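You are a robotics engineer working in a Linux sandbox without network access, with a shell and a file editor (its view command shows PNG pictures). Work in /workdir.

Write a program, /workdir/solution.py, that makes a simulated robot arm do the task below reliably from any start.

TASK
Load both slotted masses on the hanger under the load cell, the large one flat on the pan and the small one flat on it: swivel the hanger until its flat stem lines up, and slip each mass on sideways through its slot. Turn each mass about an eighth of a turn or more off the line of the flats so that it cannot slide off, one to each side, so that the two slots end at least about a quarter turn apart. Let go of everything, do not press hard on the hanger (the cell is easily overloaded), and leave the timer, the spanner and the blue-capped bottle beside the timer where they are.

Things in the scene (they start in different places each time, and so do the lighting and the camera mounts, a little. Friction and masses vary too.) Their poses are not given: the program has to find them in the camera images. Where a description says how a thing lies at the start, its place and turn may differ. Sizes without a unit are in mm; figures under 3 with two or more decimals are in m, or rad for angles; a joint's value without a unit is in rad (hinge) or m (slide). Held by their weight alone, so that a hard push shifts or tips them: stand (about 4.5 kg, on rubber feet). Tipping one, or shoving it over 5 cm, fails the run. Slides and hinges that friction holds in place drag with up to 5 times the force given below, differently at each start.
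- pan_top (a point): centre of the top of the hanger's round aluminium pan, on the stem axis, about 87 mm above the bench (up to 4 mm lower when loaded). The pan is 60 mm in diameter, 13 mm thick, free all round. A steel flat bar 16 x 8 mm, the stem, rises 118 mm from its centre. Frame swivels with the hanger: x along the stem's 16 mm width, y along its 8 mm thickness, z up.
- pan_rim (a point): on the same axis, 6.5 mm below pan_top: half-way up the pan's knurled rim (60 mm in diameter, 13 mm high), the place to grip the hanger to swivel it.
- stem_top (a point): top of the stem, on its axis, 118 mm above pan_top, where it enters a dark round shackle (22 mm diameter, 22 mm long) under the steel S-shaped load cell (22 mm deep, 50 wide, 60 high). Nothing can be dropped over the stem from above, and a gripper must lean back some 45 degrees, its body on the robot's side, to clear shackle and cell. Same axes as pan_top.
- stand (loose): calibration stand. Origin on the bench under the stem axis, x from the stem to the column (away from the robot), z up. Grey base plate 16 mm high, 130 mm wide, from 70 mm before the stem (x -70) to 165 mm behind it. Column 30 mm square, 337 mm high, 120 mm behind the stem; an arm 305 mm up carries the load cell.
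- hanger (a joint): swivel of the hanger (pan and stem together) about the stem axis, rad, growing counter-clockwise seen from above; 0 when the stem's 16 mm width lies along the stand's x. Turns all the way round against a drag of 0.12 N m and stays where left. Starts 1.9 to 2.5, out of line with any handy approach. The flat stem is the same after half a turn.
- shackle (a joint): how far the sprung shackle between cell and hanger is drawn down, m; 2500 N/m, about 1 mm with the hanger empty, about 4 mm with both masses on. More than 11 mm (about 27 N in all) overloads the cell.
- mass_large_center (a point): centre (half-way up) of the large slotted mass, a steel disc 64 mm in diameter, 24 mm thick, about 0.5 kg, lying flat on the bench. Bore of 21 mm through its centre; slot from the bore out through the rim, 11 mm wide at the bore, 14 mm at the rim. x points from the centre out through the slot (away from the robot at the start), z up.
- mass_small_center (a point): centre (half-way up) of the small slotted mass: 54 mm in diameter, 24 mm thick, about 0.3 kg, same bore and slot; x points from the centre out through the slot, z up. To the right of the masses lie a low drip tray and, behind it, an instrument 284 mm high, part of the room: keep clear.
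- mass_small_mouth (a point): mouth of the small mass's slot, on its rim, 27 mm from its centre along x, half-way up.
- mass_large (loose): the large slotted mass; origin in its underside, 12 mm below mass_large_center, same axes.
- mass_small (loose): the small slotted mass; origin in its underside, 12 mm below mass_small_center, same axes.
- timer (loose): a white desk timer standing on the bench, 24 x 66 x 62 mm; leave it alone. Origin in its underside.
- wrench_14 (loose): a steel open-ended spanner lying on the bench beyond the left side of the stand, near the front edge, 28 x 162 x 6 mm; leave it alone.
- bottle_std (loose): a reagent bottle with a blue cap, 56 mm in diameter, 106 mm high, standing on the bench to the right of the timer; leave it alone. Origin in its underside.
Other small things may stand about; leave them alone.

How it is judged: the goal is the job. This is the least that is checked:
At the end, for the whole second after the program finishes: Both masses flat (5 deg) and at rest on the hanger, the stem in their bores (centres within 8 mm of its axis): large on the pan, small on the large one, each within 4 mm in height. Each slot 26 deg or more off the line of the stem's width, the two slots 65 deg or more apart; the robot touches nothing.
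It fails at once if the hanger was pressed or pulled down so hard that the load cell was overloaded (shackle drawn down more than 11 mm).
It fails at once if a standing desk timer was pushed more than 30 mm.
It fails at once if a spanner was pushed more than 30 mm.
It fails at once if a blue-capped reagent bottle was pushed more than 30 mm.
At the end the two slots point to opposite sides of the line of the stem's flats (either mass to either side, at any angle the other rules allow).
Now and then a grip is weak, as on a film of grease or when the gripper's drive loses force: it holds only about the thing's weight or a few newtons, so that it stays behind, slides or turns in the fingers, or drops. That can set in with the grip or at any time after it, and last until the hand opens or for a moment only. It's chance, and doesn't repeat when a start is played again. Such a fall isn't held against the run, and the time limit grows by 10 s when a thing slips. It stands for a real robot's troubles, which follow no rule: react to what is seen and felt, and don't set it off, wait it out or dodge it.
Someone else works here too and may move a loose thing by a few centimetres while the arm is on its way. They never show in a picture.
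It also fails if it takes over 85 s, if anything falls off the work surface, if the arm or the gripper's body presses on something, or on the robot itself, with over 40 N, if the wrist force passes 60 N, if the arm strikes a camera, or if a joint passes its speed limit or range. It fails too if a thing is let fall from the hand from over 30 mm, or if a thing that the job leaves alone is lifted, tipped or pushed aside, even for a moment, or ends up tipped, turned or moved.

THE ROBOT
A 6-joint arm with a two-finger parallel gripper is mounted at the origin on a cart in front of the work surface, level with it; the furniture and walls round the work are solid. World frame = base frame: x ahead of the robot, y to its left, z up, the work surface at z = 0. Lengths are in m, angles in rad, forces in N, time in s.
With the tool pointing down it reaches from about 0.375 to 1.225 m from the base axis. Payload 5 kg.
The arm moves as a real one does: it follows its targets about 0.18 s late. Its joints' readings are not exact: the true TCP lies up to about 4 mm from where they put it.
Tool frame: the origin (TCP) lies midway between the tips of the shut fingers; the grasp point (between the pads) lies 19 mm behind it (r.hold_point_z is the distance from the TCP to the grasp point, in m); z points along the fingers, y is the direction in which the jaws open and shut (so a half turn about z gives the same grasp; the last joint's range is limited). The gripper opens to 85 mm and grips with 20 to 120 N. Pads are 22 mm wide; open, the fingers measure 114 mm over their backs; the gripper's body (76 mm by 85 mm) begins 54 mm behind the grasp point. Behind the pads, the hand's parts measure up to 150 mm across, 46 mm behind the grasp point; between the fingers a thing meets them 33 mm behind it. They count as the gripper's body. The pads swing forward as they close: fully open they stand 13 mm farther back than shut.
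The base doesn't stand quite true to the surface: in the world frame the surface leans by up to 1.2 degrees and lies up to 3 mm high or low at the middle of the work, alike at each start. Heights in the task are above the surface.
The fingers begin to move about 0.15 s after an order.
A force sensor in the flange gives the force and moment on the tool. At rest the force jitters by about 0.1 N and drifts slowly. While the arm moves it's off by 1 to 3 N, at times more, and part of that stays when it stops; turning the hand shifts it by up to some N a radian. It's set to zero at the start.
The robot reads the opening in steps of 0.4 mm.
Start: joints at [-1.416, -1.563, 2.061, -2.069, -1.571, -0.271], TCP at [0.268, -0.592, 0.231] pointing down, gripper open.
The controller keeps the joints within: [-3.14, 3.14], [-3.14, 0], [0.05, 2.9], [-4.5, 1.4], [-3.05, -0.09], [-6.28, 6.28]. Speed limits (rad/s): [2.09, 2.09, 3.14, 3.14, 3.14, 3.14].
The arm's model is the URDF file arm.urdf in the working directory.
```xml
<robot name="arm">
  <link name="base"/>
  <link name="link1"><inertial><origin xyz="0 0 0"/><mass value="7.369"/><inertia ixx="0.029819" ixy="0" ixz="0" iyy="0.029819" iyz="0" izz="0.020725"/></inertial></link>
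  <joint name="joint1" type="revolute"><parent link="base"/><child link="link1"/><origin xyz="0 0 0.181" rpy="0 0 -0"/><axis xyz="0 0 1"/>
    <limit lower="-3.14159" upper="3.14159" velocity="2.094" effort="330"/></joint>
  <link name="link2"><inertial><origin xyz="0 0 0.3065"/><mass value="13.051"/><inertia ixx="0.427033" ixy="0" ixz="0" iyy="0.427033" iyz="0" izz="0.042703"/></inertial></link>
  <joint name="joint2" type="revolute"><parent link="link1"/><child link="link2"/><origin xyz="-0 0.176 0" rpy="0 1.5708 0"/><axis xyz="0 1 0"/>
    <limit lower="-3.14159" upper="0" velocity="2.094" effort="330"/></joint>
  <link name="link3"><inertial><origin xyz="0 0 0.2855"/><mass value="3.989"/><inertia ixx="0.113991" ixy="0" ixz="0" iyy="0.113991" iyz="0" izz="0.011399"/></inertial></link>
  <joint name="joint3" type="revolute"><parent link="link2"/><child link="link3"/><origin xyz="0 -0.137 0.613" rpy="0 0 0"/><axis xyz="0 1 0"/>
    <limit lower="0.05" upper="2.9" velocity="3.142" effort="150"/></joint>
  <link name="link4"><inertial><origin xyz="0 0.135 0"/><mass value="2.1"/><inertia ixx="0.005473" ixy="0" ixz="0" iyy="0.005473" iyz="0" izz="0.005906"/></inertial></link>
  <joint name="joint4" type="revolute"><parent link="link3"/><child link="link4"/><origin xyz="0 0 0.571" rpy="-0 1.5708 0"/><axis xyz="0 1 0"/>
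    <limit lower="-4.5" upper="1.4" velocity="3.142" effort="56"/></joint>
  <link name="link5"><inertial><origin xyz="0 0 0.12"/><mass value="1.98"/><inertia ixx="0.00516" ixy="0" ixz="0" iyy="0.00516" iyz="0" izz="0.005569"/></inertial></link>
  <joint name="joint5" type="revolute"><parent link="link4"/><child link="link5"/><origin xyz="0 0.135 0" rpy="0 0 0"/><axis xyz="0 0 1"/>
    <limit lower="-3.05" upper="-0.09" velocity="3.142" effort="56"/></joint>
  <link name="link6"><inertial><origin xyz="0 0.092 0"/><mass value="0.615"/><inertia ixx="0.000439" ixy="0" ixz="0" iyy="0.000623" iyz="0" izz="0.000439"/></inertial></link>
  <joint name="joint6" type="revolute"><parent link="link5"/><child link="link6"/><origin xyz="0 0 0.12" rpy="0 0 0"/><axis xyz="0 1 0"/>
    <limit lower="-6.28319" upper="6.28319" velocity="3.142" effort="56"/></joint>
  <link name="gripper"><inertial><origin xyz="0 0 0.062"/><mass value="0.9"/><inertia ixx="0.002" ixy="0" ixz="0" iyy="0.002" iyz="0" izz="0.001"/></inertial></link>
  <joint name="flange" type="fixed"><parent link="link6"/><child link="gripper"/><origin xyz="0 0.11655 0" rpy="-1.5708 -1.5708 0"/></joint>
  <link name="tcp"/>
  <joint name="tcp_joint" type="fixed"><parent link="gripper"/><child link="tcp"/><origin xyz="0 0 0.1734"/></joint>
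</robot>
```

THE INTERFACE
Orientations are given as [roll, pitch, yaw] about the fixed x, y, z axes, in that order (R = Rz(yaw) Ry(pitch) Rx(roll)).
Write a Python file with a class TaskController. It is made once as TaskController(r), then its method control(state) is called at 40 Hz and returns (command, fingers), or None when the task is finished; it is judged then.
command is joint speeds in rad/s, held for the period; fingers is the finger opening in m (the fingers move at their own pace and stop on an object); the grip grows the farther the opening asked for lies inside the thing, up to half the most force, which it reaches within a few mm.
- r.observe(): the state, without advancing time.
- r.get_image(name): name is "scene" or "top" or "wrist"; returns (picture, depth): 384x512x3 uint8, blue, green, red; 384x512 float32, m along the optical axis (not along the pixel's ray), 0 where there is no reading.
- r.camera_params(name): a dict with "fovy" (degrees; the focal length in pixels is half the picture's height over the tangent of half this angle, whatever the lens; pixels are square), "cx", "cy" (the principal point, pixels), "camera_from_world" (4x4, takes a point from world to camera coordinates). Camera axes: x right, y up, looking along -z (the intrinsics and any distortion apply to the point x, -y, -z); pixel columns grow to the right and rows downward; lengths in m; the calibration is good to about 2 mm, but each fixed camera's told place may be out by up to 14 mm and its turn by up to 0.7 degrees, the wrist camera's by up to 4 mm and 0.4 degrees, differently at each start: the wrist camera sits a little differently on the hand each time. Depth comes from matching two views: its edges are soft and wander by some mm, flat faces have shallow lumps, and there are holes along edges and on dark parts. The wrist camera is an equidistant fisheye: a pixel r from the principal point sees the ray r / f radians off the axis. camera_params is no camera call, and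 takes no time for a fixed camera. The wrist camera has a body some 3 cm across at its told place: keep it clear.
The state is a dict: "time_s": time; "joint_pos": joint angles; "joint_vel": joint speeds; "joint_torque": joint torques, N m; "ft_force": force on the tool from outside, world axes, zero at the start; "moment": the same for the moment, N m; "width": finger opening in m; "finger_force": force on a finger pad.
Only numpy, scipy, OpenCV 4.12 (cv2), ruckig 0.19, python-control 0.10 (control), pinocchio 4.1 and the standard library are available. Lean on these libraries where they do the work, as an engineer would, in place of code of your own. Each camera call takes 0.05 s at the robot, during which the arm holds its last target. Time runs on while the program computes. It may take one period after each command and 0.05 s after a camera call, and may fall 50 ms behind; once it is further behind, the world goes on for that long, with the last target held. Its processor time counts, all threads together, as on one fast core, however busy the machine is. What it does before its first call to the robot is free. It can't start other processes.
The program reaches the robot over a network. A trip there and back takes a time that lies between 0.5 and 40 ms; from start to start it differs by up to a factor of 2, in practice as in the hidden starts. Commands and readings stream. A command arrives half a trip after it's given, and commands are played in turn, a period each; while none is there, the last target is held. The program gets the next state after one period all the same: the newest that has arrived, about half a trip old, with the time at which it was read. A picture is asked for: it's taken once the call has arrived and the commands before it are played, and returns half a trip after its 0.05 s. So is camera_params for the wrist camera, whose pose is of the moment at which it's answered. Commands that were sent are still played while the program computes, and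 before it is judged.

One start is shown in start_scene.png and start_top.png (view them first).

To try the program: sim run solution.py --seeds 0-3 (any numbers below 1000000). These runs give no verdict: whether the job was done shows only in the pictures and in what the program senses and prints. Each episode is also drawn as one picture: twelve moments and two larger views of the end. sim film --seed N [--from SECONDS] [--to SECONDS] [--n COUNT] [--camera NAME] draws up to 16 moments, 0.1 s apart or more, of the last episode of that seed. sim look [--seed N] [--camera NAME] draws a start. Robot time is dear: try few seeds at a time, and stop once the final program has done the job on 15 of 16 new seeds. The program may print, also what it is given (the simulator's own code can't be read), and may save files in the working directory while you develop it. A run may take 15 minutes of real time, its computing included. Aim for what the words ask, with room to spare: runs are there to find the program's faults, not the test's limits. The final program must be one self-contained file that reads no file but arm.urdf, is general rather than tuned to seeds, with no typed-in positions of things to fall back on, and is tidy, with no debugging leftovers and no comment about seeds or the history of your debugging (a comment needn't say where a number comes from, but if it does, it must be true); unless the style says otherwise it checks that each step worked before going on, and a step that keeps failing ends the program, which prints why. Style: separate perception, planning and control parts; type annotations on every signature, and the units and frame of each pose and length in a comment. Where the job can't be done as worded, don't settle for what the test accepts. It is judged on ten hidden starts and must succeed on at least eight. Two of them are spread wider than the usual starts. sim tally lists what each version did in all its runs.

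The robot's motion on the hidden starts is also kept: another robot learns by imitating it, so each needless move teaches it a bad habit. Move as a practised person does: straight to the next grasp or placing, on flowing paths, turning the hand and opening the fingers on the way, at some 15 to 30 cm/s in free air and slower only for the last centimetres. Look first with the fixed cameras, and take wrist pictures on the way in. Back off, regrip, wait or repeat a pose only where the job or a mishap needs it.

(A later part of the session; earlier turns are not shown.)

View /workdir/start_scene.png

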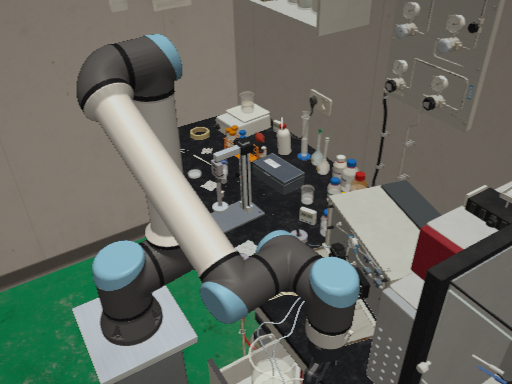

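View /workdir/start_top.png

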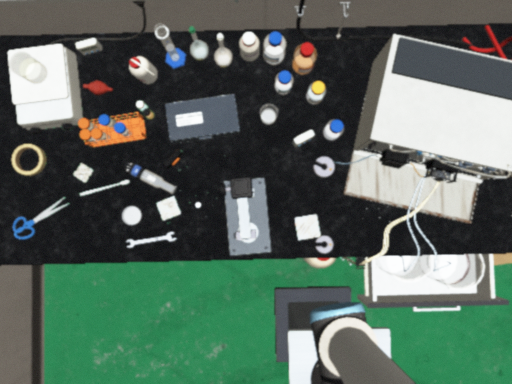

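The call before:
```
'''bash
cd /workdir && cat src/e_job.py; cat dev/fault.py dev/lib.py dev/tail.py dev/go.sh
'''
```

```text


# ======================================================================================================
# The job
# ======================================================================================================

ANY_WAY, LEVEL, RIGID = np.eye(3), np.diag([1.0, 1.0, 0.0]), np.zeros((3, 3))  # projections for `Robot.give_way`


class Mishap(Exception):
    """A step went wrong in a way that may be put right."""


class Job:
    def __init__(self, robot: Robot) -> None:
        self.robot, self.path = robot, robot.path
        self.world = World(Survey(robot.first_top_view))
        self.world.hanger.heading = self.world.stand_heading + 2.2  # the middle of its starting range, until seen
        self.plan = plan_job(self.world, bearing(self.world.hanger.top - self.path.end[PLACE]))
        self.line = self.plan.line  # rad, heading along which the masses slide on
        self.grip: Grip | None = None  # of the mass in the hand, as last seen

    def run(self) -> Steps[None]:
        yield from self.find_hanger()
        yield from self.swivel_hanger()
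        for mass in (LARGE, SMALL):
            yield from self.load(mass)
        yield from self.robot.finish_path()

    def note(self, message: object) -> None:
        print(f"{self.robot.state['time_s']:5.1f} s: {message}")

    # ---- Getting there ----------------------------------------------------------------------------

    def travel(self, goal: Array, held: Mass | None = None) -> None:
        """Add the legs that lead through free air to the hand pose."""
        spheres = hand_spheres(self.robot.opening) if held is None else laden_spheres(held, self.grip)
        for pose in plan_route(self.world, self.path.end, goal, spheres, held):
            self.path.add(pose, FAST)

    def set_off(self, approach: Approach, held: Mass | None = None) -> None:
        """Add the legs up to the last pose of the approach at which the hand can still stop and shift."""
        self.travel(approach[0], held)
        self.path.add(approach[1], NEAR)

    def close_in(self, name: str, aim: Callable[[], Approach], look: Callable[[], bool], sight: Array, pace: Pace,
                 held: Mass | None = None) -> Steps[None]:
        """Having set off, steer by the wrist camera until the hand is well on the last leg of the approach.

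        `look` takes a picture and updates what `aim` goes by; it is first tried when `sight` (m) comes into view.
        """
        robot, path = self.robot, self.path

        def near_enough(pose: Array) -> bool:
            return np.linalg.norm((pose - path.end)[PLACE]) < 0.007 and abs(pose[HEADING] - path.end[HEADING]) < 0.12

        for distance in (0.16, 0.1, 0.0):
            yield from robot.until_in_sight(sight, distance)
            if look():
                break
            yield from robot.wait(0.1)
        else:
            raise Mishap(f"the {name} is not where it was")
        for _ in range(3):
            entry, gate, goal = aim()
            if near_enough(gate):
                path.retarget(gate, 2)
            elif len(path.legs) > 1 or abs(gate[HEADING] - path.end[HEADING]) > 0.3:
                path.legs.clear()
                self.set_off((entry, gate, goal), held)
            else:
                path.legs.clear()
                path.add(gate, NEAR)
            path.add(goal, pace)
            yield from robot.until_within(np.linalg.norm((goal - gate)[PLACE]) + 0.003)
            if look() and near_enough(aim()[2]):
                path.retarget(aim()[2], 3)
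                return
            path.stop_at(robot.hand_pose())
            self.note(f"the {name} has moved")
        raise Mishap(f"the {name} will not keep still")

    # ---- The hanger -------------------------------------------------------------------------------

    def to_pan(self) -> Approach:
        return from_behind(Grip.planned(PAN_RADIUS).pose(self.world.hanger.top, self.plan.pan_heading))

    def look_at_empty_hanger(self) -> bool:
        hanger = see_hanger(self.robot.wrist_view(), self.world.hanger, 0.055, 0.02, 0.03)
        self.world.hanger = hanger or self.world.hanger
        return hanger is not None

    def find_hanger(self) -> Steps[None]:
        """Set off for the pan, place things with the wrist camera on the way, and settle the plan."""
        robot, world = self.robot, self.world
        self.set_off(self.to_pan())
        for distance in (0.28, 0.2, 0.12, 0.0):
            yield from robot.until_in_sight(world.hanger.top + 0.06 * UP, distance)
            view = robot.wrist_view()
            hanger = see_hanger(view, world.hanger, 0.07, 0.025, 0.04)
            if hanger is not None:
                break
            yield from robot.wait(0.1)
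        else:
            raise JobFailed("the wrist camera shows no hanger where the top camera shows the stand")
        world.correct(hanger)
        for mass in (LARGE, SMALL):
            yield
            world.masses[mass] = see_mass(view, mass, world.masses[mass], 0.055, 0.01) or world.masses[mass]
        yield
        heading = self.plan.pan_heading
        self.plan = plan_job(world, heading)
        if abs(self.plan.pan_heading - heading) < 0.01:
            self.path.retarget(self.to_pan()[1], 2)
        else:
            yield
            self.path.legs.clear()
            self.set_off(self.to_pan())
        yield from robot.wait(0.1)

    def swivel_hanger(self) -> Steps[None]:
        """Turn the stem onto the planned line by the pan's rim."""
        robot, world = self.robot, self.world
        yield from self.close_in("hanger", self.to_pan, self.look_at_empty_hanger, world.hanger.top + 0.05 * UP, NEAR)
        for _ in range(4):
            yield from robot.finish_path()
            robot.sense.tare()
            if (yield from robot.close_on(PAN_RADIUS, ANY_WAY)):
                turned = self.path.end.copy()
                turned[HEADING] += self.plan.swivel + wrap(self.plan.line - world.hanger.heading - self.plan.swivel, np.pi)
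                self.path.add(turned, ENGAGED)
                yield from robot.finish_gently(ANY_WAY, 16.0)
            yield from robot.let_go(PAN_RADIUS)
            if not self.look_at_empty_hanger():
                raise JobFailed("the wrist camera has lost sight of the hanger")
            error = wrap(world.hanger.heading - self.plan.line, np.pi)
            if abs(error) < 0.12:
                self.line = world.hanger.heading = self.plan.line + error
                self.path.add(from_behind(self.path.end)[1], LEAVING)
                return
            self.note(f"the stem is still {np.degrees(error):.0f} degrees off the line")
            self.plan = plan_job(world, self.path.end[HEADING])
            self.path.add(self.to_pan()[2], NEAR)
        raise JobFailed("the hanger will not swivel")

    # ---- Loading a mass ---------------------------------------------------------------------------

    def load(self, mass: Mass) -> Steps[None]:
        """Put the mass on the hanger and turn it off the line, going on from wherever a mishap leaves it."""
        home = self.world.masses[mass].top.copy()
        for _ in range(6):
            try:
                yield from self.watched(self.attempt(mass, home), mass)
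                return
            except Mishap as mishap:
                self.note(mishap)
                yield from self.recover(mass)
        raise JobFailed(f"loading the {mass.name} keeps going wrong")

    def watched(self, steps: Steps[None], mass: Mass) -> Steps[None]:
        """The steps, broken off if the mass leaves the fingers or the hand bumps into something."""
        for _ in steps:
            yield
            if self.grip is not None and self.robot.empty:
                raise Mishap(f"the {mass.name} has left the fingers")
            if np.linalg.norm(self.robot.sense.force[:2]) > 18.0:
                self.path.stop_at(self.robot.hand_pose())
                raise Mishap("the hand has bumped into something")

    def attempt(self, mass: Mass, home: Array) -> Steps[None]:
        """One go at loading the mass; `home` (m) is a place on the bench with room for it."""
        world, side = self.world, self.plan.sides[mass]
        if world.masses[mass].top[2] < world.hanger.top[2]:
            grip = plan_pick(world, mass, self.line, side)
            if grip is None:
                yield from self.relay(mass, home)
                grip = plan_pick(world, mass, self.line, side)
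            if grip is None:
                raise JobFailed(f"there is no room to pick up the {mass.name}")
            yield from self.pick(mass, grip, lambda: plan_pick(world, mass, self.line, side))
            yield from self.carry_and_slide_on(mass)
            yield from self.turn_and_release(mass)
        elif self.fault_in_lie(mass):
            yield from self.grip_on_hanger(mass)
            yield from self.turn_and_release(mass)
        disc = world.masses.pop(mass)
        self.note(f"the {mass.name} is on, its slot {np.degrees(wrap(disc.heading - world.hanger.heading)):+.0f} degrees off the line")
        world.hanger.top[2], self.line = disc.top[2], world.hanger.heading

    def pick(self, mass: Mass, grip: Grip, replan: Callable[[], Grip | None]) -> Steps[None]:
        """Grip the mass on the bench and start to lift it; `replan` gives another grip if it has been moved."""
        robot, world = self.robot, self.world

        def aim() -> Approach:
            return from_above(grip.pose(world.masses[mass].top, world.masses[mass].heading))

        def look() -> bool:
            nonlocal grip
            known = world.masses[mass]
            disc = see_mass(robot.wrist_view(), mass, known, 0.055, 0.01)
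            if disc is None:
                return False
            world.masses[mass] = disc
            if np.linalg.norm(disc.top - known.top) > 0.007 or abs(wrap(disc.heading - known.heading)) > 0.12:
                if grasp_costs(world, mass, aim()[2]) > BLOCKED / 3:
                    grip = replan()
                if grip is None:
                    raise Mishap(f"the {mass.name} now lies where the hand has no room")
            return True

        robot.opening = opening_for(mass.radius)
        self.set_off(aim())
        yield from robot.wait(0.35)
        yield from self.close_in(mass.name, aim, look, world.masses[mass].top, NEAR)
        robot.sense.tare()
        if not (yield from robot.finish_gently(RIGID, 10.0)):
            raise Mishap(f"the hand met something on its way down to the {mass.name}")
        if not (yield from robot.close_on(mass.radius, ANY_WAY)):
            raise Mishap(f"the fingers missed the {mass.name}")
        self.grip = grip
        self.path.add(moved(self.path.end, 0.035 * UP), LEAVING)

    def at_stem(self, heading: float, height: float = HOVER) -> Array:
        """Hand pose with the held mass about the stem at this heading (rad), `height` (m) over its seat."""
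        return self.grip.pose(self.world.hanger.top + (MASS_THICKNESS + height) * UP, heading)

    def off_stem(self) -> float:
        """Level distance (m) from the stem's axis to where the hand holds a mass."""
        return float(np.linalg.norm((self.path.pose[PLACE] - self.world.hanger.top)[:2]))

    def back_out(self, mass: Mass) -> None:
        """Add the leg that draws the held mass off the stem along the line."""
        self.path.add(moved(self.path.end, (self.off_stem() - mass.radius - STANDOFF) * along(self.line)), NEAR)

    def look_at_held(self, view: View, mass: Mass) -> Disc:
        """Update how the mass sits in the hand and return its pose, unless it is gone or too far out of true."""
        disc = see_held_mass(view, mass, Disc.at(view.hand @ self.grip.in_tool()))
        if disc is None:
            raise Mishap(f"the {mass.name} has slipped from its place in the fingers")
        grip = Grip.measured(np.linalg.inv(view.hand) @ disc.pose)
        shift = np.linalg.norm(grip.point - Grip.planned(mass.radius).point)
        if not -0.06 < grip.lean - WORK_LEAN < 0.1 or shift > 0.006 or abs(grip.skew) > 0.85:
            raise Mishap(f"the {mass.name} has shifted in the fingers")
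        self.grip = grip
        return disc

    def look_at_both(self, mass: Mass) -> tuple[Disc, bool]:
        """Update the held mass and the hanger from one picture, in which the arm's own errors cancel.

        Returns the mass's pose and whether the hanger was seen.
        """
        view, world = self.robot.wrist_view(), self.world
        disc = self.look_at_held(view, mass)
        hanger = see_hanger(view, world.hanger, 0.055, 0.0035, MASS_THICKNESS + HOVER + 0.012)
        world.hanger = hanger or world.hanger
        return disc, hanger is not None

    def carry_and_slide_on(self, mass: Mass) -> Steps[None]:
        """Bring the held mass before the stem and slide it on, giving way sideways, until the stem is in the bore."""
        robot, world = self.robot, self.world

        def aim() -> Approach:
            if abs(world.hanger.heading - self.line) > 0.08:
                self.line = world.hanger.heading
            return along_line(self.at_stem(self.line), self.line, mass.radius)

        self.set_off(aim(), mass)
        yield from robot.wait(0.55)
        self.look_at_held(robot.wrist_view(), mass)
        yield from robot.wait(0.2)
        for _ in range(3):
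            yield from self.close_in("stem", aim, lambda: self.look_at_both(mass)[1], world.hanger.top + 0.06 * UP, ENGAGED, mass)
            robot.sense.tare()
            across = along(self.line + np.pi / 2)
            if (yield from robot.finish_gently(np.outer(across, across), 10.0)):
                return
            self.note(f"the {mass.name} caught on the hanger")
            self.back_out(mass)
            yield from robot.finish_path()
        raise Mishap(f"the {mass.name} will not go over the stem")

    def turn_and_release(self, mass: Mass) -> Steps[None]:
        """Turn the held mass about the stem, set it down, let go and check how it lies."""
        robot, world = self.robot, self.world
        disc, _ = self.look_at_both(mass)
        if np.linalg.norm((disc.top - world.hanger.top)[:2]) > 0.007:
            raise Mishap(f"the stem is not in the {mass.name}'s bore")
        locked = world.hanger.heading + self.plan.sides[mass] * LOCK_TURN
        self.path.add(self.at_stem(self.path.end[HEADING] + self.grip.skew), ENGAGED)
        self.path.add(self.at_stem(locked, HOVER / 2), ENGAGED)
        self.path.add(self.at_stem(locked, -mass.weight / SHACKLE_STIFFNESS), TOUCH)
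        if not (yield from robot.finish_gently(ANY_WAY, 14.0)):
            raise Mishap(f"the {mass.name} jammed on the stem")
        self.grip = None
        yield from robot.let_go(mass.radius)
        self.path.add(from_behind(self.path.end)[1], LEAVING)
        yield from robot.wait(0.25)
        if not self.look_on_hanger(robot.wrist_view(), mass):
            yield from robot.finish_path()  # from further back the stem hides less of the mass
            if not self.look_on_hanger(robot.wrist_view(), mass):
                raise Mishap(f"the {mass.name} does not show on the hanger")
        if fault := self.fault_in_lie(mass):
            raise Mishap(f"the {mass.name} {fault}")

    def look_on_hanger(self, view: View, mass: Mass) -> bool:
        """Update the stem and a mass that lies on its seat on the hanger; whether the mass is seen there."""
        world = self.world
        world.hanger = see_stem(view, world.hanger, 0.04, MASS_THICKNESS + 0.008) or world.hanger
        disc = see_mass(view, mass, Disc(world.hanger.top + MASS_THICKNESS * UP, 0.0, UP), 0.03, 0.006)
        if disc is not None:
            world.masses[mass] = disc
        return disc is not None

    def fault_in_lie(self, mass: Mass) -> str:
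        """What is wrong with the way the mass lies on the hanger; empty if nothing is."""
        disc, hanger = self.world.masses[mass], self.world.hanger
        turn = self.plan.sides[mass] * wrap(disc.heading - hanger.heading)
        if disc.tilt > 0.06 or np.linalg.norm((disc.top - hanger.top)[:2]) > 0.005:
            return "does not lie flat about the stem"
        return f"is turned only {np.degrees(turn):.0f} degrees off the line" if turn < np.radians(43) else ""

    # ---- Putting things right ---------------------------------------------------------------------

    def recover(self, mass: Mass) -> Steps[None]:
        """Set down whatever is still in the hand, let go, and find where the mass now lies."""
        robot, world = self.robot, self.world
        last_seen = robot.hand_pose()[PLACE] if self.grip is not None else world.masses[mass].top
        self.path.legs.clear()
        if self.grip is not None and not robot.empty:
            yield from robot.finish_path()
            if self.off_stem() < 0.015:
                robot.sense.tare()
                self.path.add(moved(self.path.end, -HOVER * UP), TOUCH)
                yield from robot.finish_gently(LEVEL, 4.0)
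            else:
                if self.off_stem() < mass.radius + STANDOFF:
                    self.back_out(mass)
                yield from self.lower_onto_bench(mass, world.masses[mass])
            last_seen = robot.hand_pose()[PLACE]
        self.grip = None
        yield from robot.let_go(mass.radius)
        yield from self.search(mass, last_seen)

    def lower_onto_bench(self, mass: Mass, place: Disc) -> Steps[None]:
        """Bring the held mass to the place and lower it until it touches, however it hangs in the fingers."""
        pose = self.grip.pose(place.top + 0.001 * UP, place.heading)
        self.travel(moved(pose, 0.022 * UP), mass)
        yield from self.robot.finish_path()
        yield from self.robot.wait(0.2)
        self.robot.sense.tare()
        self.path.add(pose, TOUCH)
        yield from self.robot.finish_gently(RIGID, mass.weight)

    def search(self, mass: Mass, near: Array) -> Steps[None]:
        """Find the mass on the hanger, below the given point (m) or anywhere on the bench, from ever wider views."""
        robot, world = self.robot, self.world
        below = np.append(near[:2], world.level + 0.035)
        heading, sights = self.path.end[HEADING], Grip.planned(PAN_RADIUS)
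        off_stem = np.linalg.norm((near - world.hanger.top)[:2])
        if self.off_stem() < 0.05:
            self.path.add(from_behind(self.path.end)[1], LEAVING)
        elif self.path.end[2] < world.level + 0.06:
            self.path.add(from_above(self.path.end)[1], LEAVING)
        first = self.path.end if off_stem < 0.05 else backed_off(sights.pose(below, heading), 0.06, 0.08)
        others = [backed_off(sights.pose(below, world.stand_heading + turn), 0.1, 0.13) for turn in (1.5, 0.9, -0.4)]
        aside = backed_off(sights.pose(world.hanger.top, world.stand_heading - 0.7), 0.12, 0.1)  # out of the top camera's way
        for vantage in (first, *others, aside):
            if reach_cost(vantage) + gap_cost(world.gap(vantage, hand_spheres(robot.opening), mass)) > BLOCKED / 4:
                continue
            self.travel(vantage)
            yield from robot.finish_path()
            view = robot.wrist_view()
            if off_stem < 0.08 and self.look_on_hanger(view, mass):
                return
            disc = see_fallen_mass(view, mass, below, 0.09)
            if disc is None:
                disc = Survey(robot.top_view()).find_masses((mass,)).get(mass)
                disc = disc and replace(disc, top=disc.top + world.bias)
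            if disc is not None:
                world.masses[mass] = disc
                return
        raise JobFailed(f"the {mass.name} is nowhere to be seen lying flat")

    def relay(self, mass: Mass, home: Array) -> Steps[None]:
        """Lay an awkwardly placed mass down again near `home` (m), so that it can be picked up for loading."""
        self.note(f"the {mass.name} has to be laid handier first")
        grip, place = plan_relay(self.world, mass, self.line, self.plan.sides[mass], home)
        yield from self.pick(mass, grip, lambda: None)
        self.world.masses[mass] = place
        yield from self.lower_onto_bench(mass, place)
        self.grip = None
        yield from self.robot.let_go(mass.radius)
        self.path.add(from_above(self.path.end)[1], LEAVING)

    def grip_on_hanger(self, mass: Mass) -> Steps[None]:
        """Take hold of a mass that lies on the hanger, lift it just clear and centre it on the stem."""
        robot, world = self.robot, self.world
        grip = plan_regrip(world, mass, world.hanger.heading + self.plan.sides[mass] * LOCK_TURN)

        def aim() -> Approach:
            return from_behind(grip.pose(world.masses[mass].top, world.masses[mass].heading))

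        self.travel(aim()[1])
        yield from robot.until_within(0.01)
        yield from self.close_in(mass.name, aim, lambda: self.look_on_hanger(robot.wrist_view(), mass), world.hanger.top, NEAR)
        yield from robot.finish_path()
        robot.sense.tare()
        if not (yield from robot.close_on(mass.radius, ANY_WAY)):
            raise Mishap(f"the fingers missed the {mass.name}")
        self.grip = grip
        self.path.add(moved(self.path.end, (HOVER + mass.weight / SHACKLE_STIFFNESS) * UP), ENGAGED)
        yield from robot.finish_path()
        disc, _ = self.look_at_both(mass)
        robot.sense.tare()
        self.path.add(self.at_stem(disc.heading), ENGAGED)
        if not (yield from robot.finish_gently(LEVEL, 10.0)):
            raise Mishap(f"the {mass.name} caught on the stem")


class TaskController:
    def __init__(self, r: Any) -> None:
        self.robot = Robot(r)
        self.steps = self.work()

    def work(self) -> Steps[None]:
        try:
            yield from Job(self.robot).run()
        except (JobFailed, Mishap) as failure:
            print(f"Giving up: {failure}.")
            self.robot.path.legs.clear()
            yield from self.robot.finish_path()

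    def control(self, state: State) -> tuple[Array, float] | None:
        """Joint speeds (rad/s) and finger opening (m) for one period, or None when the job is over."""
        self.robot.read(state)
        try:
            next(self.steps)
        except StopIteration:
            return None
        return self.robot.command()

_J=[];_ji=Job.__init__
def _ji2(s,r):_ji(s,r);_J.append(s)
Job.__init__=_ji2
_F=dict(todo=list(FAULTS),left=0,val=0);_c3=TaskController.control
def _ctl3(self,st):
    o=_c3(self,st)
    if o is None or not _J:return o
    j=_J[0];r=self.robot
    if _F['todo'] and not _F['left']:
        who,dist,extra,n=_F['todo'][0];R={'L':.032,'S':.027,'P':.03}[who]
        if abs(r.opening-(2*R-.012))<1e-6 and st['finger_force']>30:
            _F['age']=_F.get('age',0)+1
            if (dist<1 and np.hypot(*(r.hand_pose()[:2]-j.world.hanger.top[:2]))<dist) or (dist>=1 and _F['age']>dist):
                _F.update(left=n,val=st['width']+extra,op=r.opening,age=0);_F['todo'].pop(0);print('FAULT',who,st['time_s'])
    if _F['left']:
        _F['left']-=1
        if r.opening!=_F['op']:_F['left']=0
        else:return o[0],_F['val']
    return o
TaskController.control=_ctl3
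import pickle,sys,time,glob
exec(open('/workdir/solution.py').read())
np.set_printoptions(precision=2,suppress=True,linewidth=170)
LENS=Lens({'fovy': 65.70646984690485, 'cx': 258.6922565447361, 'cy': 188.17693680675725},True)
def load(f):
    h=open(f,'rb');L=pickle.load(h)
    if isinstance(L,dict):return L
    h.seek(0);L=dict(ticks=[],views=[],calls=[])
    while True:
        try:k,x=pickle.load(h);L.setdefault(k,[]).append(x)
        except EOFError:return L
def V(L,i):
    p=L['views'][i];return View(p['grey'],p['depth'],LENS,p['pose'],p['hand'])
def args(c):return [Disc(*a) if isinstance(a,tuple) else ({LARGE.name:LARGE,SMALL.name:SMALL}[a] if isinstance(a,str) else a) for a in c[4]]

# ---- development logging
import pickle, time as _time, traceback
_FN=f'/workdir/data/run_{_time.time()%1e5:.2f}.pkl';_FH=open(_FN,'wb');print('LOG',_FN)
class _L(list):
    def __init__(s,k):s.k=k
    def append(s,x):
        if s.k=='calls':x=x[:4]+([(a.top,a.heading,a.normal) if isinstance(a,Disc) else (a.name if isinstance(a,Mass) else a) for a in x[4]],)
        pickle.dump((s.k,x),_FH);_FH.flush();list.append(s,x if s.k=='ticks' else None)
_LOG={k:_L(k) for k in('ticks','views','calls','top')}
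_wv=Robot.wrist_view
def _wv2(self):
    v=_wv(self);_LOG['views'].append(dict(t=self.state['time_s'],grey=v.grey,depth=v.depth,pose=v.pose,hand=v.hand));return v
Robot.wrist_view=_wv2
def _f(x):
    if isinstance(x,Disc):return f"top {np.round(x.top*1e3,1)} h {np.degrees(x.heading):.1f} tilt {np.degrees(x.tilt):.1f}"
    if isinstance(x,Grip):return f"pt {np.round(x.point*1e3,1)} lean {np.degrees(x.lean):.1f} skew {np.degrees(x.skew):.1f}"
    if isinstance(x,Plan):return f"line {np.degrees(x.line):.0f} swivel {np.degrees(x.swivel):.0f} pan {np.degrees(x.pan_heading):.0f} side {x.sides[LARGE]}"
    if isinstance(x,list):return str([np.round(p[:5],2).tolist() for p in x])
    if isinstance(x,tuple):return ' | '.join(map(_f,x))
    return str(x)
def _spy(name):
    f=globals()[name]
    def g(*a,**k):
        t=_time.process_time();o=f(*a,**k);t=_time.process_time()-t
        extra=''
        if name=='see_held_mass' and o is not None:extra=_f(Grip.measured(np.linalg.inv(a[0].hand)@o.pose))
        if name!='see_stem' or a[2]==.04:_LOG['calls'].append((_LOG['ticks'][-1][0] if _LOG['ticks'] else 0,name,len(_LOG['views'])-1,f"{_f(o)} {extra} [{t*1e3:.0f}ms]",[x for x in a if isinstance(x,(Disc,Mass,float))]))
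        return o
    globals()[name]=g
for _n in['see_hanger','see_stem','see_mass','see_held_mass','plan_job','plan_pick','plan_route','plan_relay','mount_correction']:_spy(_n)
_ctl=TaskController.control
def _ctl2(self,st):
    try:o=_ctl(self,st)
    except Exception:print(traceback.format_exc());o=None
    r=self.robot
    _LOG['ticks'].append((st['time_s'],r.path.pose,r.hand_pose(),r.sense.force,st['width'],st['finger_force'],st['joint_pos'],st['moment']))
    if not _LOG['top']:_LOG['top'].append((r.first_top_view.depth,r.first_top_view.pose))
    return o
TaskController.control=_ctl2
cd /workdir; sh dev/build.sh; sim run dev/logged.py --seeds $1 | tee dev/last.txt
if [ -n "$2" ]; then python dev/show.py $(grep -o '/workdir/data/run.*pkl' dev/last.txt | tail -1); fi
```

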